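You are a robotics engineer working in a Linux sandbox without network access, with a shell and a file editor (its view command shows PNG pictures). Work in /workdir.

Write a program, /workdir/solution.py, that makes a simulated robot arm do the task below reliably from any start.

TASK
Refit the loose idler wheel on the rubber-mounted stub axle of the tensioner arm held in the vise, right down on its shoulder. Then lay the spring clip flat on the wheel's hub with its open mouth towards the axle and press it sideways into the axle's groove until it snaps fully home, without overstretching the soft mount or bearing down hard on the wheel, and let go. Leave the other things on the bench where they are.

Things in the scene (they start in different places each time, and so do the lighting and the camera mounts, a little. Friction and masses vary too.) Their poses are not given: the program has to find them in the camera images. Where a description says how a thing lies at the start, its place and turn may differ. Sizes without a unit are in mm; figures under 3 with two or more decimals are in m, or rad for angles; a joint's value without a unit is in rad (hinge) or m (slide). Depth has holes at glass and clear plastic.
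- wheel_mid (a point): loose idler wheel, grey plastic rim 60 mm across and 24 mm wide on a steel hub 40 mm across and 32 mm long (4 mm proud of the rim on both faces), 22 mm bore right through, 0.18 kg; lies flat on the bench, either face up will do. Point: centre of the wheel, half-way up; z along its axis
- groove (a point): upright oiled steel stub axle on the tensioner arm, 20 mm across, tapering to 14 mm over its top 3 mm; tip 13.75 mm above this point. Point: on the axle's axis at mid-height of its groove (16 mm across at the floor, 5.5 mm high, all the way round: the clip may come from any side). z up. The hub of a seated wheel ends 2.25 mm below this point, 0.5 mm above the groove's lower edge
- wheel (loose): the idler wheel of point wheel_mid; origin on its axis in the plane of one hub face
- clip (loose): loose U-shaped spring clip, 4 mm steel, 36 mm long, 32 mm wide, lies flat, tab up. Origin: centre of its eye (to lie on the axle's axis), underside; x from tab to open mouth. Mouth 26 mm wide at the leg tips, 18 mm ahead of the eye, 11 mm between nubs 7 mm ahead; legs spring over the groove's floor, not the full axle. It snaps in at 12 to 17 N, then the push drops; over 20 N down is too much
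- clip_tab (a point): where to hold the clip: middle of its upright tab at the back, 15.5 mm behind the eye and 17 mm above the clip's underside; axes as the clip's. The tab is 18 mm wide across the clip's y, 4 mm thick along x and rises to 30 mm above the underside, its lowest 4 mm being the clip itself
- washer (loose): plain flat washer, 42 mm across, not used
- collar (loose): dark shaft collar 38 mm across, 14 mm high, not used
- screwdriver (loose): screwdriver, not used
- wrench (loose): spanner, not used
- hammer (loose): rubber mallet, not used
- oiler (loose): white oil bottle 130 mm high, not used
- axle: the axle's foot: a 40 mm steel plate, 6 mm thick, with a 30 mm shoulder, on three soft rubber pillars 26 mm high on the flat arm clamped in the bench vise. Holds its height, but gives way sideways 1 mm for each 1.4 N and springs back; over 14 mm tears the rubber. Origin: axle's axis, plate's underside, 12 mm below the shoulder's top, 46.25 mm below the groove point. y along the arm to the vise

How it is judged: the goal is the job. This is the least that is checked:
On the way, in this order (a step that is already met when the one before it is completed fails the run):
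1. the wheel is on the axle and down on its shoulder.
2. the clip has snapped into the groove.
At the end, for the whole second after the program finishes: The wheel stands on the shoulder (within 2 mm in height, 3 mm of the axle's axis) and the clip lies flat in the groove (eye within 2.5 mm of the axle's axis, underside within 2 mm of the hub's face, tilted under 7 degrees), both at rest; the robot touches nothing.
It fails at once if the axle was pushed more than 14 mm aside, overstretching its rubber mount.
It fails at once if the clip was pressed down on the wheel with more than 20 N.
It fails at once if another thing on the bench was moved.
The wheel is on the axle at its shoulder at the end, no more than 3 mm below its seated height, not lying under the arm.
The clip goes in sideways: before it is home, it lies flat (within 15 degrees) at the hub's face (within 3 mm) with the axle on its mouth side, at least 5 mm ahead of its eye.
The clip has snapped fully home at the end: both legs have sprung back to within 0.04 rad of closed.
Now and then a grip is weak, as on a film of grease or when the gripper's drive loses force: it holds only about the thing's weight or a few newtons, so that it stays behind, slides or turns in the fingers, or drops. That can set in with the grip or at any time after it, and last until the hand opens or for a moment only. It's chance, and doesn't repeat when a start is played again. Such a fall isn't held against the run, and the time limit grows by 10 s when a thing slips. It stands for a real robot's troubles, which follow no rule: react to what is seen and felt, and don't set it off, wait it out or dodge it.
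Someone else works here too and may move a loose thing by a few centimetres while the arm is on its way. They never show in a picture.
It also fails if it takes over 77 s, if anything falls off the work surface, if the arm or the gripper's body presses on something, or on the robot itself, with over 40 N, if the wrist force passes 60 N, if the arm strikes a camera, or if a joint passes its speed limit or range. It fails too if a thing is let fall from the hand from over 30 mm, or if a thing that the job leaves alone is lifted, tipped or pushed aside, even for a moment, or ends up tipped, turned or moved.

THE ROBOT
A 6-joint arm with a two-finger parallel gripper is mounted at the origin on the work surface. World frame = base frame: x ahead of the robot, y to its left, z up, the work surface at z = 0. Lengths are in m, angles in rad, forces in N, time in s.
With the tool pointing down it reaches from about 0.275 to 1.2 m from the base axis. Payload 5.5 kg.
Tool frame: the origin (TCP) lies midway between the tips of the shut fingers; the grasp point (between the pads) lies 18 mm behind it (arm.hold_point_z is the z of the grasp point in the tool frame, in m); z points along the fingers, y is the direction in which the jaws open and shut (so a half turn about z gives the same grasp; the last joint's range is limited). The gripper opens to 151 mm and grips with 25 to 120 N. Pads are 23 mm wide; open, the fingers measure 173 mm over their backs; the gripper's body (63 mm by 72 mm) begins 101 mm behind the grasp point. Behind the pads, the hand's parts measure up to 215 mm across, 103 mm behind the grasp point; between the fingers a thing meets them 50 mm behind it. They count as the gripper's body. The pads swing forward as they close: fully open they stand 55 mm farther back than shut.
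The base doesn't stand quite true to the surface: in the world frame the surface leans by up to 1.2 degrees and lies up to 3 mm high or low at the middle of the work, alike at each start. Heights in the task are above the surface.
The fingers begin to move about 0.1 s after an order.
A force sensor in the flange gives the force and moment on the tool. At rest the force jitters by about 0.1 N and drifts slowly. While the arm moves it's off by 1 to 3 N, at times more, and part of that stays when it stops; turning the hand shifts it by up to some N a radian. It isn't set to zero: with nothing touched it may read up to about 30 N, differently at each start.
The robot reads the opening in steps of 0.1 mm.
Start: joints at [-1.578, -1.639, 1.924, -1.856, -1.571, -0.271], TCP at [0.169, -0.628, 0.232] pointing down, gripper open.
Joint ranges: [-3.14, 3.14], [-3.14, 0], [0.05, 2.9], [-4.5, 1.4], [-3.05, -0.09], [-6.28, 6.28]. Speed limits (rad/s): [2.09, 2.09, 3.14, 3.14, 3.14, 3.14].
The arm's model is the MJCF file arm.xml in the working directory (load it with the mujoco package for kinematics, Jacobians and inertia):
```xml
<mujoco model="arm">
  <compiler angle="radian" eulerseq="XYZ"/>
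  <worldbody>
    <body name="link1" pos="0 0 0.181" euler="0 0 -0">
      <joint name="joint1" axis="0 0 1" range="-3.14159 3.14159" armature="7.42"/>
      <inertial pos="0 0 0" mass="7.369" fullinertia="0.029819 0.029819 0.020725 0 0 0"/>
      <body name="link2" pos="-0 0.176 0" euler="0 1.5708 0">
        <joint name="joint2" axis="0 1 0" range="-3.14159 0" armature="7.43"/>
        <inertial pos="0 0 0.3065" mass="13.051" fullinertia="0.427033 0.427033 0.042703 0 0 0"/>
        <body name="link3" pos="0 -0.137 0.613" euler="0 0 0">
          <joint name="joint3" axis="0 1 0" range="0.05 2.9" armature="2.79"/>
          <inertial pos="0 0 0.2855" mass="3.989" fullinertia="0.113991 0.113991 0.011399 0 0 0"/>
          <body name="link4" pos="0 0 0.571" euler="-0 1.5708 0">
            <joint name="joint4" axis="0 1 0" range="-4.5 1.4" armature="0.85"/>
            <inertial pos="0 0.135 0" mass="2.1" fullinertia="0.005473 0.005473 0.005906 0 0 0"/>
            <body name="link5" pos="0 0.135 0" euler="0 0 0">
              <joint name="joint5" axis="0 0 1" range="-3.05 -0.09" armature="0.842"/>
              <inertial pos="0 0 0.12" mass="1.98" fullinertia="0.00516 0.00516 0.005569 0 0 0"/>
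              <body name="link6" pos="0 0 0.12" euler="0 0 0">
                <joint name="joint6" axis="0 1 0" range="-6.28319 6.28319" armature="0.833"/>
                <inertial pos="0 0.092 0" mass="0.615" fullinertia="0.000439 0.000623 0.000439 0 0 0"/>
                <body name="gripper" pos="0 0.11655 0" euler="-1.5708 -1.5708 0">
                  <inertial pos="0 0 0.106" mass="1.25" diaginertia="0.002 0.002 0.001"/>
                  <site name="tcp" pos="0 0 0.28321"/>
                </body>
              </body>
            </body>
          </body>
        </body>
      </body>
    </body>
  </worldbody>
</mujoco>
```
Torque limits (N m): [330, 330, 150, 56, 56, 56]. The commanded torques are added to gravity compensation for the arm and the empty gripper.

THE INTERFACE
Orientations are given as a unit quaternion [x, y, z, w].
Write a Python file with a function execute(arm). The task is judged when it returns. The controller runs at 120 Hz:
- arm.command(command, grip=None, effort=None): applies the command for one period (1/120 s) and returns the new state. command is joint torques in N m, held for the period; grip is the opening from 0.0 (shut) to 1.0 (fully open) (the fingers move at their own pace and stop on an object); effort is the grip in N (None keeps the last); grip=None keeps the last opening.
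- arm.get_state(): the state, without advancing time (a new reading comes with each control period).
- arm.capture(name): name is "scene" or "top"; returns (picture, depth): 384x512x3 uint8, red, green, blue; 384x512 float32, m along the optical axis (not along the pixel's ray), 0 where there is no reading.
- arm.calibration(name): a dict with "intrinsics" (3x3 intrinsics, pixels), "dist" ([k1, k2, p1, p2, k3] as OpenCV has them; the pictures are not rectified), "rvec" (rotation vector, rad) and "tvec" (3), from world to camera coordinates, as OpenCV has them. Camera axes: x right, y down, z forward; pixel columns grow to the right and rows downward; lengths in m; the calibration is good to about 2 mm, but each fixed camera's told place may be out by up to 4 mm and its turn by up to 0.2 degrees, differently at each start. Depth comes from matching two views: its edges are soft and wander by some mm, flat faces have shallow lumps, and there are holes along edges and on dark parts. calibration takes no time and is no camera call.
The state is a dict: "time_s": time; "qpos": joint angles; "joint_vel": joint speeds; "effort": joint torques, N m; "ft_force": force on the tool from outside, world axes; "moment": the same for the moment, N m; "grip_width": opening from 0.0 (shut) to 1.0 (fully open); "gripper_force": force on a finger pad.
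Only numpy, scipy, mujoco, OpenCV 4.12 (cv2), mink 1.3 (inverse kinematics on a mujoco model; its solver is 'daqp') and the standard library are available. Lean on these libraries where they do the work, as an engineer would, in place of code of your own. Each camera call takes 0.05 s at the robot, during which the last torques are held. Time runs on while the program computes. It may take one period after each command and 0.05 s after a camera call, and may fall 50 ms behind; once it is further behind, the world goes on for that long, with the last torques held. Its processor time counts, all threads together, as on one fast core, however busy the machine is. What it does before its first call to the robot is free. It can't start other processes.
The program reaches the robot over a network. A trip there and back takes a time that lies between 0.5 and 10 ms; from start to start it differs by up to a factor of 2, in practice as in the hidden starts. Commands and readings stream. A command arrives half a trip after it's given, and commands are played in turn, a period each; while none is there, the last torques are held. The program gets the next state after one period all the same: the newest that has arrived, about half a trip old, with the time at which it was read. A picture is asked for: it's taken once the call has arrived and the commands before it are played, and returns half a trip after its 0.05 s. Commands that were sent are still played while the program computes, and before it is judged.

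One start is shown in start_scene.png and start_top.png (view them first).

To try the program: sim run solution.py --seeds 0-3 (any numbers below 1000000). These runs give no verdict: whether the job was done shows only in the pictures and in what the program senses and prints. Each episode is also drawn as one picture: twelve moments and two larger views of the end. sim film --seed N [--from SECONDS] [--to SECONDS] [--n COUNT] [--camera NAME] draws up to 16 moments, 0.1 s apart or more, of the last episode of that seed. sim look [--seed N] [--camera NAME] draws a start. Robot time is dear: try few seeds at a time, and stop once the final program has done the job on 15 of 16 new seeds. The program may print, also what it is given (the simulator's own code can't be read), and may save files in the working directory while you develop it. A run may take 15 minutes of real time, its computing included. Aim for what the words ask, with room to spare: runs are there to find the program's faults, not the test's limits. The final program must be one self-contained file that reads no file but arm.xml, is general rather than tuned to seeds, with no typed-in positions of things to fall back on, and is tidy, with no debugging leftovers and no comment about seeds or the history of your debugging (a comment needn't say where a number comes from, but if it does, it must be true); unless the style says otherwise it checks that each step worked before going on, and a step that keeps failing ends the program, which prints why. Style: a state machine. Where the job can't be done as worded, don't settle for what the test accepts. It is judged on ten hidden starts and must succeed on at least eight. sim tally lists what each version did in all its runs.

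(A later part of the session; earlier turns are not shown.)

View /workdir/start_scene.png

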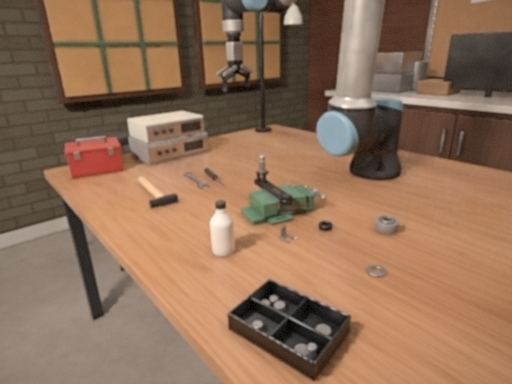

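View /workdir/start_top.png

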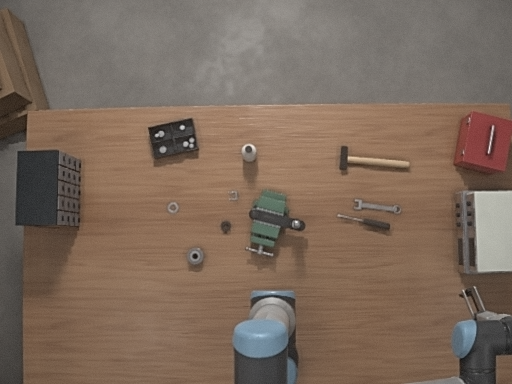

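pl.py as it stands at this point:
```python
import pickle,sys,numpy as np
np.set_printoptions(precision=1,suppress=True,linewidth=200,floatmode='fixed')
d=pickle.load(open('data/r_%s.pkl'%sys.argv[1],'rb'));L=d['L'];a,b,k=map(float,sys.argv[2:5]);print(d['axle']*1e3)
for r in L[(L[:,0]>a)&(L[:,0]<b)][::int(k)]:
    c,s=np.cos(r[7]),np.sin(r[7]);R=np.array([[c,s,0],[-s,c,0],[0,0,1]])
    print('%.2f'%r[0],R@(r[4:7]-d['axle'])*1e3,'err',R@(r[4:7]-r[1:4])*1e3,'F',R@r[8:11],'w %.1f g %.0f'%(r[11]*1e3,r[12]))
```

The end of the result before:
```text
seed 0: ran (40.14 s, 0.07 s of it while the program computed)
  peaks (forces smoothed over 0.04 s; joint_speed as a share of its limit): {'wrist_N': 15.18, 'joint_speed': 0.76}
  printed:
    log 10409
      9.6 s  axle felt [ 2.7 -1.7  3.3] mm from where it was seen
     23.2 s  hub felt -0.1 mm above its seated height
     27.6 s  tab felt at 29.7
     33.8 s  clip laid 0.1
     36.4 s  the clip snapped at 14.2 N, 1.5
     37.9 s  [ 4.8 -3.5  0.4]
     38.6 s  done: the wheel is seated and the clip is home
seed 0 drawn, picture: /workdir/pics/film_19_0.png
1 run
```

```bash
cd /workdir; python pl.py 10409 14.3 15.8 12;python pl.py 10409 18 21 14;python pl.py 10409 27.2 30.6 14; python pl.py 10409 33.3 38.6 6
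```

View /workdir/pics/film_19_0.png

```text
[482.2 -49.2 154.8]
14.31 [-478.5  122.3 -151.5] err [ 0.0  0.0 -0.1] F [-0.3 -0.3 -0.5] w 82.0 g 0
14.41 [-478.6  122.3 -151.7] err [-0.0  0.0 -0.1] F [-0.1 -0.6 -0.1] w 82.0 g 0
14.51 [-478.6  122.4 -151.6] err [-0.0  0.0  0.0] F [-0.0 -0.3 -0.1] w 73.0 g 0
14.61 [-478.6  122.3 -151.6] err [-0.1 -0.0  0.0] F [ 0.1 -0.5 -0.1] w 66.1 g 0
14.71 [-478.7  122.4 -151.5] err [-0.2  0.1  0.1] F [-0.3 -0.3  0.2] w 62.1 g 0
14.81 [-478.8  122.7 -151.0] err [-0.2  0.4  0.6] F [ 0.1 -2.5  7.5] w 58.9 g 37
14.91 [-478.8  122.8 -150.9] err [-0.2  0.5  0.7] F [-0.0 -2.3  7.7] w 58.5 g 47
15.01 [-478.8  122.8 -150.9] err [-0.2  0.5  0.6] F [-0.9 -0.3  2.0] w 58.5 g 47
15.11 [-478.3  121.7 -144.5] err [ 0.3 -0.6 -1.1] F [-0.4 -0.6 -4.0] w 58.4 g 48
15.21 [-478.2  121.7 -130.4] err [ 0.3 -0.6 -0.6] F [ 0.1 -0.6  0.7] w 58.4 g 48
15.31 [-478.3  121.8 -126.9] err [ 0.2 -0.5 -0.3] F [ 0.1 -0.5 -3.4] w 58.4 g 48
15.41 [-478.4  121.9 -122.9] err [ 0.1 -0.4 -0.7] F [ 0.2 -0.3 -5.0] w 58.4 g 48
15.51 [-478.5  122.2 -104.9] err [ 0.0 -0.1 -0.6] F [ 0.1 -0.3 -5.3] w 58.4 g 48
15.61 [-478.6  122.4  -72.7] err [ 0.0  0.1 -0.2] F [ 0.5  0.5 -3.7] w 58.4 g 48
15.71 [-478.6  122.4  -33.1] err [-0.1  0.0  0.2] F [ 0.4  0.7 -1.0] w 58.4 g 48
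[482.2 -49.2 154.8]
18.01 [ 0.1  0.1 18.2] err [0.1 0.1 0.0] F [-0.0 -0.1 -1.6] w 58.4 g 48
18.12 [ 0.1  0.1 18.2] err [0.1 0.1 0.1] F [0.1 0.2 1.1] w 58.4 g 48
18.24 [-0.0  0.0 16.2] err [-0.0  0.0  0.1] F [ 0.3 -0.7 -0.6] w 58.4 g 48
18.36 [ 0.0  0.0 14.0] err [0.0 0.0 0.0] F [ 0.2 -0.3  0.4] w 58.4 g 48
18.48 [-0.0  0.0 11.9] err [-0.0  0.0  0.0] F [0.2 0.1 0.0] w 58.4 g 48
18.59 [-0.0 -0.0  9.8] err [-0.0 -0.0 -0.0] F [-0.4 -0.3  0.2] w 58.4 g 48
18.71 [-0.0 -0.1  7.6] err [-0.0 -0.1 -0.1] F [-0.2 -0.2  0.0] w 58.4 g 48
18.82 [-0.0 -0.0  5.6] err [-0.0 -0.0  0.0] F [-0.4 -0.1 -0.0] w 58.4 g 48
18.94 [-0.0  0.0  3.5] err [-0.0  0.0 -0.0] F [ 0.4  0.0 -0.2] w 58.4 g 48
19.06 [0.0 0.0 1.4] err [ 0.0  0.0 -0.0] F [ 0.3 -0.3 -0.1] w 58.4 g 48
19.18 [ 0.0 -0.0 -0.7] err [ 0.0 -0.0  0.0] F [-0.5 -0.3  0.3] w 58.4 g 48
19.29 [ 0.0  0.0 -2.8] err [0.0 0.0 0.0] F [ 0.3 -0.5 -0.1] w 58.4 g 48
19.41 [-0.0 -0.0 -4.9] err [-0.0 -0.0 -0.0] F [ 0.1 -0.4 -0.2] w 58.4 g 48
19.52 [-0.0 -0.0 -9.1] err [-0.0 -0.0 -0.0] F [ 0.3 -0.2 -0.3] w 58.4 g 48
19.64 [  0.0  -0.0 -13.7] err [ 0.0 -0.0  0.0] F [-0.6 -0.2  0.1] w 58.4 g 48
19.76 [  0.0   0.0 -18.4] err [0.0 0.0 0.0] F [ 0.1 -0.2 -0.1] w 58.4 g 48
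19.88 [ -0.0  -0.0 -23.1] err [-0.0 -0.0 -0.0] F [-0.2 -0.7 -0.4] w 58.4 g 48
19.99 [ -0.0   0.0 -27.7] err [-0.0  0.0 -0.0] F [-0.0  0.2 -0.0] w 58.4 g 48
20.11 [  0.0   0.0 -32.4] err [ 0.0  0.0 -0.0] F [0.6 0.2 0.1] w 58.4 g 48
20.23 [ -0.0  -0.0 -36.9] err [-0.0 -0.0 -0.0] F [-0.1 -0.7 -1.1] w 58.4 g 48
20.34 [ -0.0   0.0 -39.1] err [-0.0  0.0  0.0] F [ 0.3 -0.0  0.1] w 58.4 g 48
20.46 [  0.0  -0.0 -41.2] err [ 0.0 -0.0 -0.0] F [-0.1 -0.1 -0.2] w 58.4 g 48
20.57 [ -0.0   0.0 -43.3] err [-0.0  0.0  0.0] F [0.0 0.1 0.1] w 58.4 g 48
20.69 [  0.3   0.4 -43.3] err [0.3 0.4 0.4] F [ 0.2  0.3 -0.1] w 58.4 g 48
20.81 [  0.1   0.1 -43.4] err [0.1 0.1 0.1] F [-0.1 -0.2  2.7] w 58.4 g 48
20.93 [  0.1   0.1 -43.4] err [0.1 0.1 0.1] F [-0.2 -0.1  1.9] w 58.4 g 48
[482.2 -49.2 154.8]
27.21 [ -24.0  220.5 -122.5] err [ 0.0 -0.0 -0.0] F [-0.3  0.0 -0.1] w 0.0 g 0
27.32 [ -24.0  220.5 -123.9] err [0.0 0.0 0.0] F [ 0.1  0.9 -0.1] w 0.0 g 0
27.44 [ -23.8  220.6 -125.0] err [0.2 0.1 0.1] F [-0.7 -1.3  2.8] w 0.0 g 2
27.56 [ -23.9  220.5 -124.9] err [0.1 0.0 0.1] F [-0.0  0.1  0.0] w 0.0 g 0
27.68 [ -24.1  220.5 -124.9] err [-0.1 -0.0 -0.1] F [-0.5  0.4 -0.4] w 0.0 g 0
27.79 [ -24.1  220.5 -123.4] err [-0.1  0.0 -0.1] F [-0.2  0.2  0.3] w 0.0 g 0
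27.91 [ -24.0  220.5 -123.1] err [-0.1 -0.0 -0.0] F [-0.1 -0.1 -0.5] w 0.0 g 0
28.02 [ -24.1  220.5 -123.2] err [-0.1 -0.0 -0.1] F [-0.3  0.1 -0.4] w 10.3 g 0
28.14 [ -24.0  220.5 -123.1] err [0.0 0.0 0.0] F [-0.3  0.3 -0.3] w 20.0 g 0
28.26 [ -23.9  220.5 -123.0] err [0.0 0.0 0.0] F [-0.6  0.1 -0.5] w 20.0 g 0
28.38 [ -23.9  220.5 -123.1] err [ 0.0 -0.0  0.0] F [-0.1  0.1 -0.1] w 20.0 g 0
28.49 [ -24.0  220.5 -125.3] err [-0.1 -0.0  0.0] F [ 0.5 -0.1  0.2] w 20.0 g 0
28.61 [ -24.0  220.5 -128.9] err [-0.0 -0.0 -0.0] F [ 0.5  0.1 -0.1] w 20.0 g 0
28.73 [ -24.0  220.6 -132.3] err [0.0 0.0 0.0] F [0.1 0.2 0.6] w 20.0 g 0
28.84 [ -24.0  220.5 -135.8] err [-0.0  0.0 -0.0] F [-0.0  0.1  0.0] w 20.0 g 0
28.96 [ -24.0  220.6 -137.1] err [ 0.0  0.0 -0.0] F [ 0.3 -0.0  0.4] w 20.0 g 0
29.07 [ -24.0  220.5 -137.1] err [-0.0 -0.0 -0.0] F [ 0.5 -0.2  0.4] w 15.0 g 0
29.19 [ -24.0  220.5 -137.1] err [0.0 0.0 0.0] F [ 0.2 -0.2  0.6] w 10.0 g 0
29.31 [ -24.0  220.5 -137.1] err [-0.0 -0.0 -0.0] F [0.1 0.0 0.6] w 5.5 g 0
29.43 [ -23.7  220.6 -136.8] err [0.2 0.1 0.3] F [0.7 0.1 0.1] w 1.5 g 37
29.54 [ -23.7  220.6 -136.8] err [0.3 0.1 0.3] F [-0.4 -0.1  2.8] w 1.5 g 37
29.66 [ -24.1  220.5 -133.4] err [-0.2 -0.0 -0.5] F [ 0.3  0.3 -3.8] w 1.5 g 37
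29.77 [ -24.1  220.4 -119.0] err [-0.1 -0.1 -0.0] F [-0.8  0.2  2.2] w 1.5 g 37
29.89 [ -24.2  220.3 -116.9] err [-0.2 -0.2 -0.2] F [ 0.1 -0.0 -3.0] w 1.5 g 37
30.01 [ -24.1  220.4 -106.0] err [-0.1 -0.1 -0.6] F [ 0.4  0.4 -4.5] w 1.5 g 37
30.12 [-24.0 220.5 -74.5] err [ 0.0  0.0 -0.3] F [-0.2 -0.2 -1.7] w 1.5 g 37
30.24 [-23.9 220.6 -30.3] err [0.1 0.1 0.2] F [ 0.8 -0.1 -1.4] w 1.5 g 37
30.36 [-24.0 220.6  10.9] err [0.0 0.1 0.6] F [ 0.3 -0.2  0.7] w 1.5 g 37
30.48 [-24.1 220.5  35.1] err [-0.1 -0.0  0.5] F [-0.1 -0.1  1.6] w 1.5 g 37
30.59 [-24.1 220.4  40.0] err [-0.1 -0.1  0.0] F [ 0.5  0.2 -0.3] w 1.5 g 37
[482.2 -49.2 154.8]
33.31 [38.5 -0.0  3.7] err [ 0.0 -0.0  0.0] F [-0.0  0.4  0.2] w 1.5 g 37
33.36 [38.5 -0.0  3.3] err [-0.0 -0.0 -0.0] F [0.2 0.1 0.0] w 1.5 g 37
33.41 [38.5 -0.0  2.9] err [-0.0 -0.0 -0.0] F [0.1 0.2 0.2] w 1.5 g 37
33.46 [38.5  0.0  2.5] err [0.0 0.0 0.0] F [-0.1  0.3  0.2] w 1.5 g 37
33.51 [38.5  0.0  2.1] err [0.0 0.0 0.0] F [-0.5  0.0  1.8] w 1.5 g 37
33.56 [38.7  0.0  2.1] err [0.2 0.0 0.2] F [ 0.0 -0.0  2.0] w 1.5 g 37
33.61 [38.8  0.0  2.2] err [0.3 0.0 0.3] F [-0.0  0.0  0.7] w 1.5 g 37
33.66 [38.7  0.0  2.2] err [0.2 0.0 0.2] F [-0.2  0.0 -0.1] w 1.5 g 37
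33.71 [38.6  0.0  2.3] err [0.1 0.0 0.1] F [-0.1  0.1  0.1] w 1.5 g 37
33.76 [38.5  0.0  2.2] err [0.0 0.0 0.0] F [0.1 0.3 0.4] w 1.5 g 37
33.81 [37.9 -0.0  2.2] err [-0.0 -0.0  0.0] F [0.1 0.3 0.9] w 1.5 g 37
33.86 [37.1 -0.0  2.2] err [-0.1 -0.0 -0.0] F [ 0.5 -0.2  1.1] w 1.5 g 37
33.91 [36.4 -0.0  2.2] err [-0.1 -0.0 -0.0] F [ 0.5 -0.4  0.9] w 1.5 g 37
33.96 [35.7  0.1  2.2] err [-0.0  0.1  0.0] F [ 0.2 -0.3  0.8] w 1.5 g 37
34.01 [35.0  0.2  2.2] err [-0.0  0.2  0.0] F [ 0.4 -0.1  0.4] w 1.5 g 37
34.06 [34.3  0.2  2.2] err [-0.0  0.2  0.0] F [0.7 0.1 0.8] w 1.5 g 37
34.11 [33.7  0.1  2.2] err [-0.0  0.1  0.0] F [-0.0  0.1  0.6] w 1.5 g 37
34.16 [33.0 -0.0  2.2] err [ 0.0 -0.0 -0.0] F [ 0.4 -0.2  1.1] w 1.5 g 37
34.21 [32.3 -0.0  2.2] err [ 0.1 -0.0 -0.0] F [ 0.3 -0.1  0.8] w 1.5 g 37
34.26 [31.6 -0.0  2.2] err [ 0.1 -0.0  0.0] F [ 0.5 -0.3  0.6] w 1.5 g 37
34.31 [30.9 -0.0  2.2] err [ 0.0 -0.0 -0.0] F [ 0.5 -0.1  1.2] w 1.5 g 37
34.36 [30.2 -0.1  2.2] err [ 0.1 -0.1  0.0] F [ 1.8 -0.2  0.9] w 1.5 g 37
34.41 [29.5 -0.0  2.2] err [ 0.0 -0.0  0.0] F [ 1.9 -0.5  1.2] w 1.5 g 37
34.46 [28.8 -0.0  2.3] err [ 0.1 -0.0  0.1] F [ 2.3 -1.0  1.2] w 1.5 g 37
34.51 [28.2 -0.1  2.3] err [ 0.1 -0.0  0.1] F [ 2.6 -1.5  1.6] w 1.5 g 37
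34.56 [27.5 -0.2  2.3] err [ 0.1 -0.1  0.1] F [ 2.1 -1.6  0.9] w 1.5 g 37
34.61 [26.9 -0.4  2.3] err [ 0.2 -0.0  0.1] F [ 3.4 -2.0  1.3] w 1.5 g 37
34.66 [26.2 -0.4  2.4] err [0.2 0.0 0.1] F [ 3.9 -1.2  1.7] w 1.5 g 37
34.71 [25.5 -0.6  2.4] err [0.3 0.0 0.2] F [ 5.0 -1.5  1.7] w 1.5 g 37
34.76 [24.9 -0.7  2.5] err [ 0.3 -0.0  0.2] F [ 6.3 -0.9  2.2] w 1.5 g 38
34.81 [24.1 -0.7  2.5] err [ 0.3 -0.0  0.2] F [ 6.9 -1.1  2.3] w 1.5 g 38
34.86 [23.4 -0.8  2.5] err [0.3 0.0 0.3] F [ 7.7 -0.8  3.1] w 1.5 g 38
34.91 [22.8 -0.8  2.5] err [0.3 0.0 0.3] F [ 8.4 -1.2  3.0] w 1.5 g 38
34.96 [22.1 -0.8  2.5] err [0.3 0.0 0.3] F [ 8.1 -1.0  3.0] w 1.5 g 38
35.01 [21.7 -0.9  2.5] err [0.3 0.1 0.3] F [10.9 -0.5  3.1] w 1.5 g 38
35.06 [21.3 -0.9  2.5] err [0.3 0.1 0.3] F [10.3 -1.6  3.7] w 1.5 g 38
35.11 [21.0 -0.9  2.5] err [0.3 0.1 0.3] F [10.9 -0.2  4.2] w 1.5 g 38
35.16 [20.6 -1.0  2.5] err [0.2 0.0 0.3] F [11.2 -1.0  4.9] w 1.5 g 38
35.21 [20.3 -1.0  2.5] err [0.2 0.0 0.3] F [11.2 -0.8  4.8] w 1.5 g 38
35.26 [20.0 -1.0  2.5] err [0.3 0.1 0.3] F [11.5 -1.0  5.7] w 1.5 g 38
35.31 [19.8 -1.0  2.5] err [0.3 0.1 0.3] F [11.3 -1.2  5.3] w 1.5 g 38
35.36 [19.5 -1.0  2.5] err [0.3 0.2 0.2] F [12.1 -1.0  5.2] w 1.5 g 38
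35.41 [19.1 -1.0  2.5] err [0.2 0.1 0.2] F [12.5 -1.0  6.4] w 1.5 g 38
35.46 [18.8 -1.1  2.5] err [0.2 0.1 0.2] F [12.5 -1.1  6.3] w 1.5 g 38
35.51 [18.5 -1.1  2.5] err [0.2 0.1 0.2] F [13.2 -0.8  5.7] w 1.5 g 38
35.56 [18.1 -1.2  2.5] err [0.1 0.1 0.2] F [13.6 -1.1  6.0] w 1.5 g 38
35.61 [17.8 -1.2  2.5] err [0.1 0.1 0.2] F [13.4 -1.0  6.0] w 1.5 g 38
35.66 [17.5 -1.3  2.5] err [0.1 0.1 0.1] F [13.7 -0.5  6.3] w 1.5 g 38
35.71 [17.2 -1.3  2.5] err [0.1 0.0 0.1] F [13.1 -0.7  6.0] w 1.5 g 38
35.76 [16.9 -1.4  2.6] err [0.1 0.0 0.1] F [13.7 -0.3  6.2] w 1.5 g 38
35.81 [16.6 -1.4  2.6] err [ 0.1 -0.1  0.1] F [13.8 -0.4  7.2] w 1.5 g 39
35.86 [16.3 -1.5  2.5] err [ 0.1 -0.1  0.0] F [13.7 -0.6  5.9] w 1.5 g 38
35.91 [16.0 -1.4  2.6] err [ 0.1 -0.0  0.0] F [13.8 -0.9  6.5] w 1.5 g 38
35.96 [15.7 -1.4  2.6] err [ 0.1  0.0 -0.0] F [13.8 -0.6  7.3] w 1.5 g 39
36.01 [15.3 -1.4  2.6] err [ 0.0  0.0 -0.0] F [14.0 -0.5  7.3] w 1.5 g 39
36.06 [14.9 -1.4  2.6] err [-0.1  0.0 -0.1] F [13.9 -0.2  6.1] w 1.5 g 38
36.11 [14.6 -1.5  2.6] err [-0.1 -0.1 -0.1] F [13.3 -0.3  6.3] w 1.5 g 38
36.16 [13.9 -1.5  2.4] err [-0.5 -0.1 -0.3] F [ 5.2 -0.5  2.9] w 1.5 g 38
36.21 [13.7 -1.5  2.3] err [-0.7 -0.1 -0.4] F [4.3 0.1 1.7] w 1.5 g 38
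36.26 [13.6 -1.5  2.2] err [-0.8 -0.1 -0.5] F [ 2.5 -0.2  4.1] w 1.5 g 38
36.31 [13.8 -1.6  2.2] err [-0.5 -0.2 -0.5] F [ 2.6 -0.1  2.8] w 1.5 g 38
36.36 [13.9 -1.6  2.2] err [-0.5 -0.2 -0.5] F [2.2 0.0 1.7] w 1.5 g 38
36.41 [14.0 -1.6  2.3] err [-0.4 -0.2 -0.5] F [ 2.2 -0.0  0.4] w 1.5 g 38
36.46 [13.8 -1.5  2.3] err [-0.3 -0.1 -0.5] F [ 3.8 -0.4  1.0] w 1.5 g 38
36.51 [12.9 -1.5  2.3] err [-0.3 -0.1 -0.5] F [4.5 0.0 0.9] w 1.5 g 38
36.56 [11.9 -1.5  2.4] err [-0.3 -0.1 -0.4] F [ 4.7 -0.0  0.6] w 1.5 g 38
36.61 [11.7 -1.5  2.5] err [-0.2 -0.1 -0.3] F [ 4.5 -0.2 -0.0] w 1.5 g 38
36.66 [11.8 -1.5  2.6] err [-0.1 -0.1 -0.2] F [ 5.0 -0.4  0.1] w 1.5 g 38
36.71 [11.8 -1.4  2.6] err [-0.1 -0.0 -0.2] F [ 4.7 -0.5 -0.1] w 1.5 g 38
36.76 [11.8 -1.4  2.6] err [-0.1  0.0 -0.2] F [ 4.8 -0.4 -0.3] w 1.5 g 38
36.81 [11.8 -1.4  2.6] err [-0.1  0.0 -0.2] F [ 5.0 -0.4 -0.0] w 1.5 g 38
36.86 [11.8 -1.4  2.6] err [-0.2  0.0 -0.2] F [ 4.3 -0.6  0.2] w 1.5 g 38
36.91 [12.2 -1.4  2.6] err [-0.1  0.0 -0.1] F [ 4.0 -0.1 -0.8] w 1.5 g 38
36.96 [13.1 -1.5  2.6] err [-0.2 -0.1 -0.2] F [ 2.1  0.0 -0.7] w 1.5 g 38
37.01 [14.5 -1.5  2.6] err [-0.2 -0.1 -0.1] F [ 0.9  0.1 -0.6] w 1.5 g 38
37.06 [15.9 -1.5  2.6] err [-0.3 -0.1 -0.2] F [-0.5 -0.4 -0.5] w 1.5 g 38
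37.11 [17.1 -1.4  2.6] err [-0.3 -0.0 -0.2] F [-1.6 -0.9 -0.0] w 1.5 g 38
37.16 [18.0 -1.3  2.6] err [-0.2  0.1 -0.2] F [-2.8 -0.5 -0.1] w 1.5 g 38
37.21 [18.4 -1.3  2.6] err [-0.2  0.1 -0.1] F [-2.6 -0.8 -0.7] w 1.5 g 38
37.26 [18.5 -1.3  2.7] err [-0.1  0.1 -0.1] F [-3.6 -0.8 -0.4] w 1.5 g 38
37.31 [18.6 -1.3  2.7] err [-0.0  0.1 -0.0] F [-3.3 -0.9 -0.5] w 1.5 g 38
37.36 [18.7 -1.3  2.7] err [ 0.0  0.1 -0.0] F [-3.5 -0.7 -0.6] w 1.5 g 38
37.41 [18.7 -1.3  2.8] err [0.1 0.1 0.0] F [-3.5 -0.6 -0.5] w 1.5 g 38
37.46 [18.7 -1.4  2.8] err [0.1 0.0 0.0] F [-3.2 -0.8 -0.3] w 1.5 g 38
37.51 [18.2 -1.4  2.8] err [0.2 0.0 0.1] F [-1.2 -1.0 -0.5] w 1.5 g 38
37.56 [16.7 -1.3  2.8] err [0.1 0.1 0.1] F [-0.8 -0.6 -0.5] w 1.5 g 38
37.61 [15.7 -1.3  2.8] err [0.0 0.1 0.1] F [-0.6 -0.8 -0.7] w 1.5 g 38
37.66 [15.6 -1.4  2.9] err [0.2 0.0 0.2] F [ 0.5 -1.0 -0.3] w 1.5 g 38
37.71 [15.6 -1.4  2.9] err [0.1 0.0 0.1] F [ 0.1 -0.6 -0.5] w 1.5 g 38
37.76 [15.5 -1.4  2.8] err [ 0.1 -0.0  0.1] F [ 0.4 -0.7  0.0] w 1.5 g 38
37.81 [15.5 -1.4  2.8] err [0.0 0.0 0.1] F [ 0.3 -0.8 -0.1] w 1.5 g 38
37.86 [15.4 -1.4  2.8] err [0.0 0.0 0.1] F [ 0.4 -0.6 -0.2] w 1.5 g 38
37.91 [15.5 -1.5  2.8] err [ 0.0 -0.1  0.0] F [ 0.6 -0.7 -0.1] w 1.5 g 38
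37.96 [15.5 -1.6  2.8] err [ 0.1 -0.2  0.0] F [ 0.3 -0.4 -0.4] w 2.2 g 20
38.01 [15.5 -1.6  2.8] err [ 0.1 -0.2  0.0] F [-0.0 -0.0  0.2] w 9.3 g 0
38.06 [15.5 -1.5  2.8] err [ 0.1 -0.1  0.0] F [-0.3  0.1  0.1] w 17.2 g 0
38.11 [15.5 -1.5  2.8] err [ 0.0 -0.1  0.0] F [-0.1 -0.2  0.3] w 20.0 g 0
38.16 [15.5 -1.4  2.8] err [ 0.0 -0.0  0.0] F [ 0.1 -0.2  0.2] w 20.0 g 0
38.21 [15.4 -1.4  2.8] err [-0.0 -0.0 -0.0] F [ 0.3 -0.2 -0.8] w 20.0 g 0
38.26 [15.4 -1.4  4.4] err [-0.0  0.0 -0.2] F [-0.2 -0.1 -2.7] w 20.0 g 0
38.31 [15.4 -1.4  9.7] err [-0.0 -0.0 -0.4] F [-0.2  0.1 -3.3] w 20.0 g 0
38.36 [15.5 -1.4 18.8] err [ 0.1 -0.0 -0.3] F [-0.1 -0.7 -1.7] w 20.0 g 0
38.41 [15.6 -1.4 30.4] err [ 0.2  0.0 -0.0] F [ 0.4 -0.7 -0.1] w 20.0 g 0
38.46 [15.7 -1.4 42.1] err [0.2 0.0 0.3] F [ 0.1 -0.1  2.2] w 20.0 g 0
38.51 [15.6 -1.4 51.8] err [0.1 0.0 0.5] F [-0.0 -0.6  2.8] w 20.0 g 0
38.56 [15.5 -1.4 58.0] err [0.0 0.0 0.6] F [-0.3 -0.3  3.1] w 20.0 g 0
```

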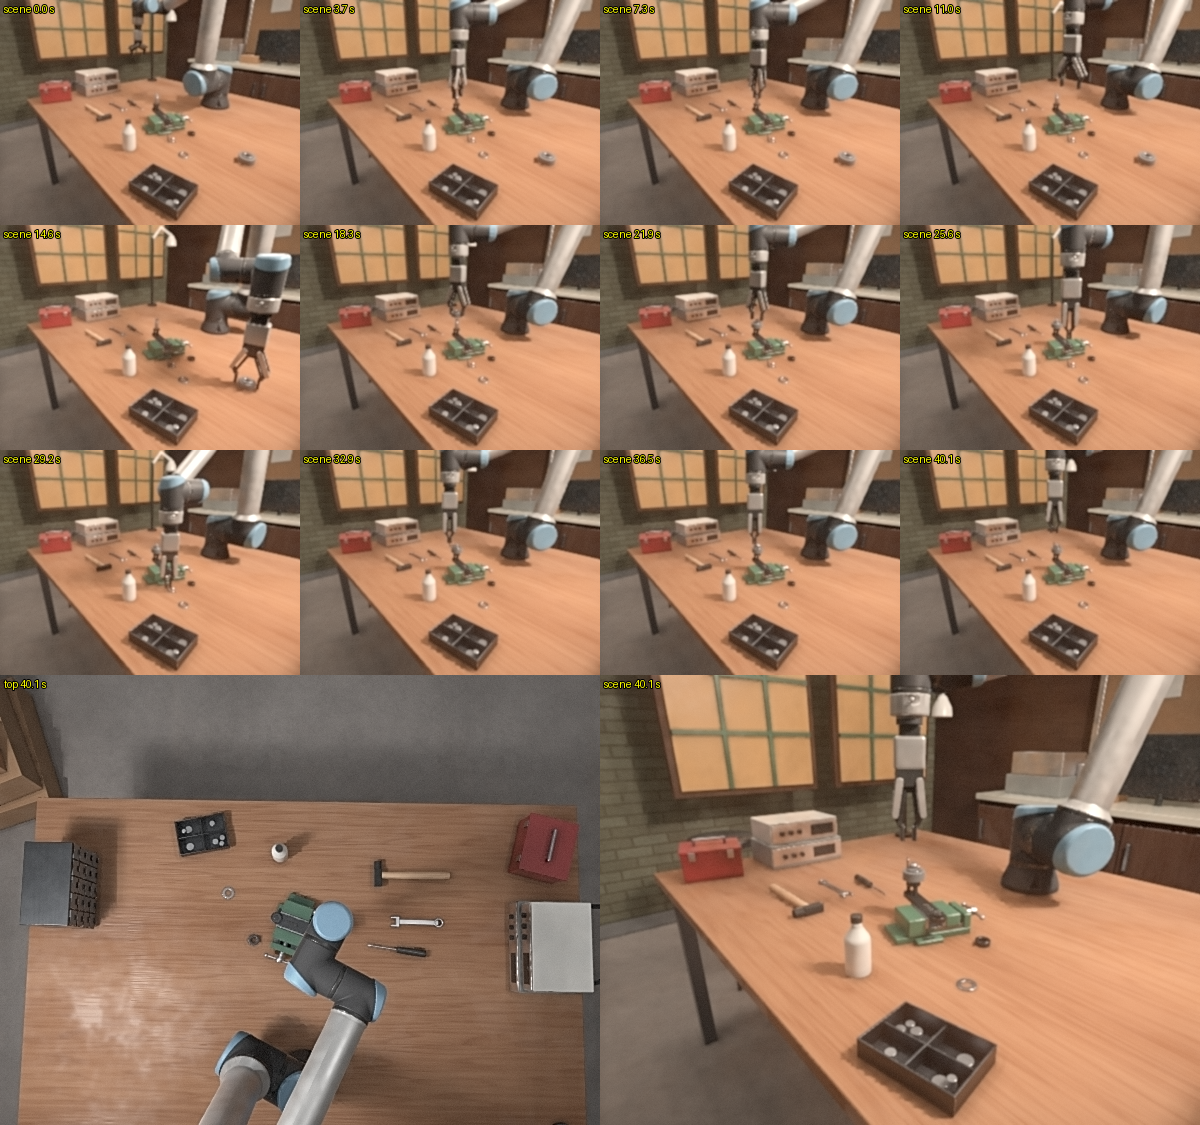

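```bash
cd /workdir; sim run dev.py --seeds 1-6
```

```text
seed 1: ran (37.91 s, 0.11 s of it while the program computed)
  peaks (forces smoothed over 0.04 s; joint_speed as a share of its limit): {'wrist_N': 18.85, 'joint_speed': 0.76}
  printed:
    log 00291
      9.8 s  axle felt [ 3.2 -6.3  4.2] mm from where it was seen
     22.7 s  hub felt -0.1 mm above its seated height
     27.0 s  tab felt at 32.9
     33.4 s  clip laid 0.2
     36.4 s  giving up in PRESS_CLIP: no snap
seed 2: ran (43.75 s, 0.15 s of it while the program computed)
  peaks (forces smoothed over 0.04 s; joint_speed as a share of its limit): {'wrist_N': 18.67, 'joint_speed': 0.76}; upsets: ['wheel was moved 19 mm at 11.5 s']
  printed:
    log 44108
      9.2 s  axle felt [-1.3 -1.8  3.3] mm from where it was seen
     12.5 s  the wheel has been moved; going to FIND_WHEEL
     28.1 s  hub felt -0.1 mm above its seated height
     32.6 s  tab felt at 32.2
     39.2 s  clip laid 0.2
     42.2 s  giving up in PRESS_CLIP: no snap
seed 3: ran (44.43 s, 0.15 s of it while the program computed)
  peaks (forces smoothed over 0.04 s; joint_speed as a share of its limit): {'wrist_N': 18.76, 'joint_speed': 0.76}; upsets: ['wheel was moved 25 mm at 11.3 s']
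  printed:
    log 03163
      9.7 s  axle felt [ 0.2  3.8 -2.4] mm from where it was seen
     12.8 s  the wheel has been moved; going to FIND_WHEEL
     27.6 s  hub felt -0.1 mm above its seated height
     33.1 s  tab felt at 28.1
     40.1 s  clip laid 0.1
     42.9 s  giving up in PRESS_CLIP: no snap
seed 4: ran (42.08 s, 0.12 s of it while the program computed)
  peaks (forces smoothed over 0.04 s; joint_speed as a share of its limit): {'wrist_N': 16.87, 'joint_speed': 0.76}
  printed:
    log 24339
      9.6 s  axle felt [ 3.1 -1.6  0.2] mm from where it was seen
     23.9 s  hub felt -0.1 mm above its seated height
     29.0 s  tab felt at 27.8
     35.6 s  clip laid 0.2
     38.3 s  the clip snapped at 15.9 N, 1.6
     39.8 s  [ 5.6 -3.7  0.9]
     40.6 s  done: the wheel is seated and the clip is home
seed 5: ran (41.58 s, 0.17 s of it while the program computed)
  peaks (forces smoothed over 0.04 s; joint_speed as a share of its limit): {'wrist_N': 18.33, 'joint_speed': 0.76}
  printed:
    log 11462
      9.9 s  axle felt [ 1.1 -0.3  2.6] mm from where it was seen
     22.6 s  hub felt -0.1 mm above its seated height
     27.8 s  tab felt at 29.9
     34.5 s  clip laid 0.2
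     37.8 s  the clip snapped at 18.1 N, 3.6
     39.3 s  [ 5.3 -3.6  0.2]
     40.1 s  done: the wheel is seated and the clip is home
seed 6: ran (39.78 s, 0.07 s of it while the program computed)
  peaks (forces smoothed over 0.04 s; joint_speed as a share of its limit): {'wrist_N': 18.92, 'joint_speed': 0.76}
  printed:
    log 03534
      9.3 s  axle felt [-0.   1.5  4.9] mm from where it was seen
     24.1 s  hub felt -0.1 mm above its seated height
     28.8 s  tab felt at 34.7
     35.5 s  clip laid 0.2
     38.3 s  giving up in PRESS_CLIP: no snap
seed 1 drawn, picture: /workdir/pics/film_25_1.png
seed 2 drawn, picture: /workdir/pics/film_25_2.png
seed 3 drawn, picture: /workdir/pics/film_25_3.png
seed 4 drawn, picture: /workdir/pics/film_25_4.png
seed 5 drawn, picture: /workdir/pics/film_25_5.png
seed 6 drawn, picture: /workdir/pics/film_25_6.png
6 run
```

```bash
cd /workdir; python pl.py 00291 33.3 36.5 10; python pl.py 03163 40 43 10;  python pl.py 11462 35 38 10
```

```text
[685.7  -4.3 160.0]
33.31 [38.6  0.0  2.3] err [0.1 0.0 0.1] F [0.4 0.1 0.7] w 1.5 g 37
33.39 [38.4  0.0  2.3] err [ 0.0  0.0 -0.0] F [1.9 0.1 0.6] w 1.5 g 37
33.48 [37.1  0.0  2.3] err [-0.1  0.0  0.0] F [ 0.2 -0.1 -0.1] w 1.5 g 37
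33.56 [36.2 -0.0  2.3] err [ 0.1 -0.0 -0.0] F [-0.0 -0.3  0.4] w 1.5 g 37
33.64 [35.1  0.0  2.3] err [ 0.1  0.0 -0.0] F [0.5 0.0 1.0] w 1.5 g 37
33.73 [33.8 -0.1  2.3] err [ 0.0 -0.1 -0.0] F [0.5 0.3 1.2] w 1.5 g 37
33.81 [32.6 -0.1  2.2] err [-0.1 -0.1 -0.0] F [0.5 0.3 0.8] w 1.5 g 37
33.89 [31.4 -0.1  2.3] err [-0.0 -0.1 -0.0] F [0.6 0.0 0.4] w 1.5 g 37
33.98 [30.2  0.1  2.3] err [-0.1  0.1  0.0] F [1.8 0.7 0.1] w 1.5 g 37
34.06 [29.0  0.1  2.3] err [-0.2  0.1  0.0] F [2.2 1.1 0.9] w 1.5 g 37
34.14 [27.9  0.1  2.3] err [-0.0  0.0  0.1] F [2.9 1.4 0.7] w 1.5 g 37
34.23 [26.8  0.4  2.4] err [0.0 0.1 0.1] F [3.3 1.1 1.1] w 1.5 g 37
34.31 [25.7  0.6  2.4] err [0.1 0.2 0.2] F [4.9 1.0 1.4] w 1.5 g 37
34.39 [24.6  0.7  2.4] err [0.1 0.2 0.2] F [6.3 0.9 2.2] w 1.5 g 38
34.48 [23.5  0.8  2.5] err [0.2 0.2 0.2] F [7.5 1.0 2.7] w 1.5 g 38
34.56 [22.3  0.8  2.6] err [0.2 0.1 0.3] F [9.0 1.0 3.6] w 1.5 g 38
34.64 [21.5  0.9  2.6] err [0.3 0.2 0.3] F [10.4  1.7  4.5] w 1.5 g 38
34.73 [20.9  1.0  2.6] err [0.2 0.2 0.3] F [11.0  0.7  3.7] w 1.5 g 38
34.81 [20.3  1.0  2.6] err [0.1 0.3 0.3] F [11.4  1.0  4.5] w 1.5 g 38
34.89 [19.8  1.0  2.6] err [0.1 0.2 0.3] F [12.3  0.8  4.8] w 1.5 g 38
34.98 [19.2  1.1  2.6] err [0.0 0.2 0.3] F [12.8  0.8  5.8] w 1.5 g 38
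35.06 [18.7  1.0  2.6] err [0.0 0.2 0.3] F [13.0  1.1  5.7] w 1.5 g 38
35.14 [18.3  1.0  2.6] err [0.2 0.1 0.2] F [13.4  0.8  6.0] w 1.5 g 38
35.23 [17.9  1.0  2.6] err [0.2 0.1 0.2] F [14.1  0.6  6.5] w 1.5 g 38
35.31 [17.3  1.1  2.6] err [0.2 0.2 0.2] F [14.5  0.7  5.9] w 1.5 g 38
35.39 [16.8  1.0  2.7] err [0.1 0.1 0.1] F [15.2  0.6  6.2] w 1.7 g 39
35.48 [16.3  1.1  2.8] err [0.1 0.1 0.2] F [15.7  0.5  7.1] w 1.7 g 39
35.56 [15.7  1.1  2.8] err [0.1 0.1 0.1] F [16.5  0.6  6.9] w 1.7 g 39
35.64 [15.2  1.1  2.8] err [0.0 0.1 0.1] F [16.7  0.9  6.8] w 1.7 g 39
35.73 [14.7  1.0  2.8] err [-0.0  0.0  0.0] F [16.7  0.6  6.5] w 1.7 g 39
35.81 [14.2  1.0  2.9] err [-0.0  0.0  0.0] F [16.8  1.2  6.5] w 1.7 g 39
35.89 [13.7  0.9  2.9] err [ 0.0 -0.1 -0.0] F [16.7  0.5  6.6] w 1.7 g 39
35.98 [13.2  0.9  3.0] err [ 0.1 -0.1 -0.1] F [17.5  0.8  6.2] w 1.7 g 39
36.06 [12.7  1.1  3.1] err [0.0 0.0 0.0] F [17.7  0.7  6.6] w 1.7 g 39
36.14 [12.2  1.1  3.2] err [0.0 0.1 0.1] F [18.0  0.6  6.5] w 1.7 g 40
36.23 [15.2  1.0  3.5] err [ 2.1 -0.1  0.4] F [8.4 1.1 1.2] w 1.7 g 39
36.31 [24.0  0.5  2.9] err [ 2.5 -0.5 -0.2] F [ 4.7  1.3 -1.2] w 1.5 g 38
36.39 [27.3  0.7  2.4] err [ 0.3 -0.4 -0.8] F [5.2 1.3 1.0] w 1.5 g 38
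36.48 [26.2  0.8  2.5] err [-0.8 -0.2 -0.6] F [ 3.5  1.1 -0.4] w 1.5 g 38
[ 581.2 -207.7  151.0]
40.01 [-38.4  -0.1   2.2] err [ 0.1 -0.1  0.2] F [-0.2  0.2  0.2] w 1.5 g 37
40.09 [-38.5   0.0   2.2] err [0.0 0.0 0.0] F [-0.1  0.1  0.4] w 1.5 g 37
40.17 [-38.4   0.1   2.2] err [-0.0  0.1  0.0] F [-1.2  0.0  0.1] w 1.5 g 37
40.26 [-37.0  -0.0   2.3] err [ 0.1 -0.0  0.0] F [-0.0  0.5  0.1] w 1.5 g 37
40.34 [-36.0  -0.2   2.2] err [ 0.0 -0.2 -0.0] F [-0.5 -0.0  0.2] w 1.5 g 37
40.42 [-34.8  -0.1   2.3] err [ 0.0 -0.1  0.0] F [-0.4  0.2 -0.4] w 1.5 g 37
40.51 [-33.7   0.0   2.2] err [-0.0  0.0 -0.0] F [-0.4 -0.1  0.3] w 1.5 g 37
40.59 [-32.4   0.1   2.3] err [0.1 0.1 0.0] F [-0.6 -0.1  0.1] w 1.5 g 37
40.67 [-31.2  -0.0   2.3] err [ 0.2 -0.0  0.1] F [-0.6  0.1  0.2] w 1.5 g 37
40.76 [-30.0  -0.0   2.3] err [ 0.1 -0.0  0.0] F [-1.0  0.6 -0.1] w 1.5 g 37
40.84 [-28.9  -0.1   2.3] err [ 0.1 -0.1  0.1] F [-1.0 -0.0  0.2] w 1.5 g 37
40.92 [-27.9  -0.2   2.3] err [-0.0 -0.2  0.1] F [-1.7 -0.3  0.2] w 1.5 g 37
41.01 [-26.8  -0.2   2.3] err [-0.1 -0.2  0.1] F [-3.1 -0.8  1.1] w 1.5 g 37
41.09 [-25.5  -0.2   2.4] err [-0.0 -0.1  0.1] F [-4.9 -0.7  1.3] w 1.5 g 37
41.17 [-24.2  -0.2   2.4] err [ 0.1 -0.1  0.2] F [-6.1 -1.3  1.7] w 1.5 g 38
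41.26 [-23.1  -0.2   2.5] err [ 0.1 -0.1  0.2] F [-7.4 -0.7  2.8] w 1.5 g 38
41.34 [-21.9  -0.3   2.5] err [ 0.1 -0.1  0.3] F [-8.7 -1.2  3.2] w 1.5 g 38
41.42 [-20.8  -0.3   2.5] err [ 0.1 -0.1  0.3] F [-10.0  -0.6   3.9] w 1.5 g 38
41.51 [-20.3  -0.4   2.5] err [ 0.2 -0.2  0.3] F [-11.3  -1.0   4.4] w 1.5 g 38
41.59 [-19.6  -0.5   2.6] err [ 0.4 -0.2  0.3] F [-11.1  -0.1   4.6] w 1.5 g 38
41.67 [-19.1  -0.6   2.6] err [ 0.3 -0.3  0.3] F [-12.3  -0.3   4.6] w 1.5 g 38
41.76 [-18.6  -0.5   2.6] err [ 0.4 -0.2  0.3] F [-12.9  -0.8   5.6] w 1.5 g 38
41.84 [-18.2  -0.4   2.5] err [ 0.3 -0.1  0.3] F [-13.4  -0.5   5.8] w 1.5 g 38
41.92 [-17.7  -0.3   2.5] err [ 0.2 -0.0  0.2] F [-13.7  -0.7   6.1] w 1.5 g 38
42.01 [-17.3  -0.4   2.6] err [ 0.2 -0.1  0.2] F [-14.5  -0.6   6.5] w 1.5 g 38
42.09 [-16.8  -0.4   2.6] err [ 0.2 -0.1  0.2] F [-14.7  -1.0   6.4] w 1.5 g 38
42.17 [-16.4  -0.4   2.6] err [ 0.1 -0.1  0.1] F [-15.3  -0.8   6.3] w 1.5 g 39
42.26 [-15.9  -0.4   2.7] err [0.1 0.0 0.1] F [-15.7  -1.3   6.6] w 1.5 g 39
42.34 [-15.4  -0.4   2.7] err [ 0.0 -0.0  0.1] F [-16.3  -0.4   6.3] w 1.5 g 39
42.42 [-14.9  -0.6   2.8] err [ 0.1 -0.2  0.1] F [-16.2   0.1   6.4] w 1.5 g 39
42.51 [-14.5  -0.6   2.8] err [-0.0 -0.2  0.0] F [-16.7  -0.6   6.4] w 1.5 g 39
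42.59 [-14.0  -0.5   2.8] err [-0.1 -0.1 -0.0] F [-17.5  -0.1   7.0] w 1.5 g 39
42.67 [-13.4  -0.5   2.9] err [ 0.0 -0.1  0.0] F [-18.1  -0.2   7.4] w 1.5 g 39
42.76 [-17.4  -0.6   2.0] err [-2.4 -0.2 -0.9] F [-7.9 -0.1 13.0] w 1.5 g 39
42.84 [-26.3  -0.6   2.2] err [-2.5 -0.2 -0.7] F [-2.6 -0.8  2.1] w 1.5 g 38
42.92 [-29.1   0.0   2.2] err [-0.7  0.4 -0.7] F [-1.9 -0.3  1.1] w 1.5 g 38
[681.1 -97.8 153.0]
35.01 [-31.9   0.0   2.3] err [-0.0  0.0 -0.0] F [-0.2  0.2 -0.4] w 1.5 g 37
35.09 [-30.7  -0.1   2.4] err [ 0.1 -0.1  0.1] F [-0.5  0.2 -0.2] w 1.5 g 37
35.17 [-29.6  -0.1   2.3] err [ 0.0 -0.1  0.0] F [-1.1 -0.2  0.1] w 1.5 g 37
35.26 [-28.4  -0.1   2.4] err [ 0.0 -0.0  0.1] F [-1.8 -1.4  0.7] w 1.5 g 37
35.34 [-27.2  -0.2   2.4] err [ 0.0 -0.0  0.1] F [-3.0 -1.6  0.5] w 1.5 g 37
35.42 [-26.0  -0.4   2.4] err [ 0.1 -0.1  0.1] F [-4.0 -1.3  1.1] w 1.5 g 37
35.51 [-24.8  -0.6   2.5] err [ 0.1 -0.1  0.2] F [-5.5 -1.4  2.0] w 1.5 g 37
35.59 [-23.6  -0.7   2.5] err [ 0.2 -0.1  0.2] F [-7.5 -1.3  2.5] w 1.5 g 38
35.67 [-22.3  -0.8   2.6] err [ 0.3 -0.0  0.3] F [-8.9 -0.9  2.7] w 1.5 g 38
35.76 [-21.4  -0.9   2.6] err [ 0.3 -0.1  0.3] F [-10.5  -0.3   3.8] w 1.5 g 38
35.84 [-20.9  -0.9   2.6] err [ 0.3 -0.1  0.3] F [-10.3  -0.7   3.8] w 1.5 g 38
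35.92 [-20.4  -0.9   2.6] err [ 0.3 -0.1  0.3] F [-11.0  -0.5   4.6] w 1.5 g 38
36.01 [-19.9  -1.0   2.6] err [ 0.3 -0.1  0.3] F [-11.4  -0.9   4.7] w 1.5 g 38
36.09 [-19.5  -1.0   2.6] err [ 0.2 -0.1  0.3] F [-11.6  -0.6   5.1] w 1.5 g 38
36.17 [-19.1  -1.0   2.5] err [ 0.1 -0.1  0.2] F [-12.4  -0.6   5.7] w 1.5 g 38
36.26 [-18.6  -1.0   2.5] err [ 0.1 -0.1  0.2] F [-13.2  -0.7   6.6] w 1.5 g 38
36.34 [-18.1  -1.0   2.6] err [ 0.1 -0.2  0.2] F [-13.5  -0.5   6.0] w 1.5 g 38
36.42 [-17.6  -0.9   2.6] err [ 0.1 -0.1  0.2] F [-14.2  -0.9   7.0] w 1.5 g 38
36.51 [-17.1  -0.9   2.7] err [ 0.1 -0.0  0.2] F [-14.5  -1.0   6.7] w 1.5 g 38
36.59 [-16.6  -0.9   2.7] err [0.1 0.1 0.1] F [-15.0  -1.0   6.6] w 1.5 g 38
36.67 [-16.1  -0.9   2.7] err [0.1 0.1 0.1] F [-15.6  -1.0   6.7] w 1.5 g 39
36.76 [-15.6  -1.0   2.8] err [0.1 0.1 0.1] F [-15.9  -0.6   6.3] w 1.5 g 39
36.84 [-15.1  -1.1   2.8] err [ 0.1  0.1 -0.0] F [-16.4  -0.7   6.4] w 1.5 g 39
36.92 [-14.6  -1.1   2.9] err [0.1 0.1 0.0] F [-16.2  -0.9   6.2] w 1.5 g 39
37.01 [-14.1  -1.2   2.9] err [0.1 0.0 0.0] F [-16.8  -0.6   6.0] w 1.5 g 39
37.09 [-13.7  -1.2   2.9] err [-0.0  0.0 -0.0] F [-17.4  -0.3   7.1] w 1.5 g 39
37.17 [-13.3  -1.3   3.0] err [-0.1 -0.1 -0.0] F [-17.2  -0.6   5.7] w 1.5 g 39
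37.26 [-12.7  -1.3   3.1] err [-0.0 -0.1 -0.0] F [-17.8  -0.6   7.5] w 1.5 g 39
37.34 [-12.2  -1.2   3.1] err [ 0.0 -0.0 -0.0] F [-17.6  -0.4   6.1] w 1.5 g 39
37.42 [-11.7  -1.3   3.1] err [-0.0 -0.0 -0.1] F [-18.2  -0.6   7.2] w 1.5 g 39
37.51 [-11.1  -1.2   3.2] err [ 0.1  0.1 -0.0] F [-15.6  -1.1   5.4] w 1.5 g 39
37.59 [-11.3  -0.9   2.7] err [-0.3  0.4 -0.6] F [-4.6 -0.7  1.0] w 1.5 g 38
37.67 [-11.8  -1.0   2.4] err [-0.8  0.3 -0.8] F [-4.8 -0.4  1.3] w 1.5 g 38
37.76 [-11.9  -1.2   2.5] err [-0.9  0.2 -0.8] F [-4.2 -0.4  0.3] w 1.5 g 38
37.84 [-11.8  -1.2   2.6] err [-0.8  0.1 -0.6] F [-4.4 -0.4 -0.4] w 1.5 g 38
37.92 [-11.4  -1.2   2.6] err [-0.7  0.2 -0.6] F [-4.5 -0.5 -0.6] w 1.5 g 38
```

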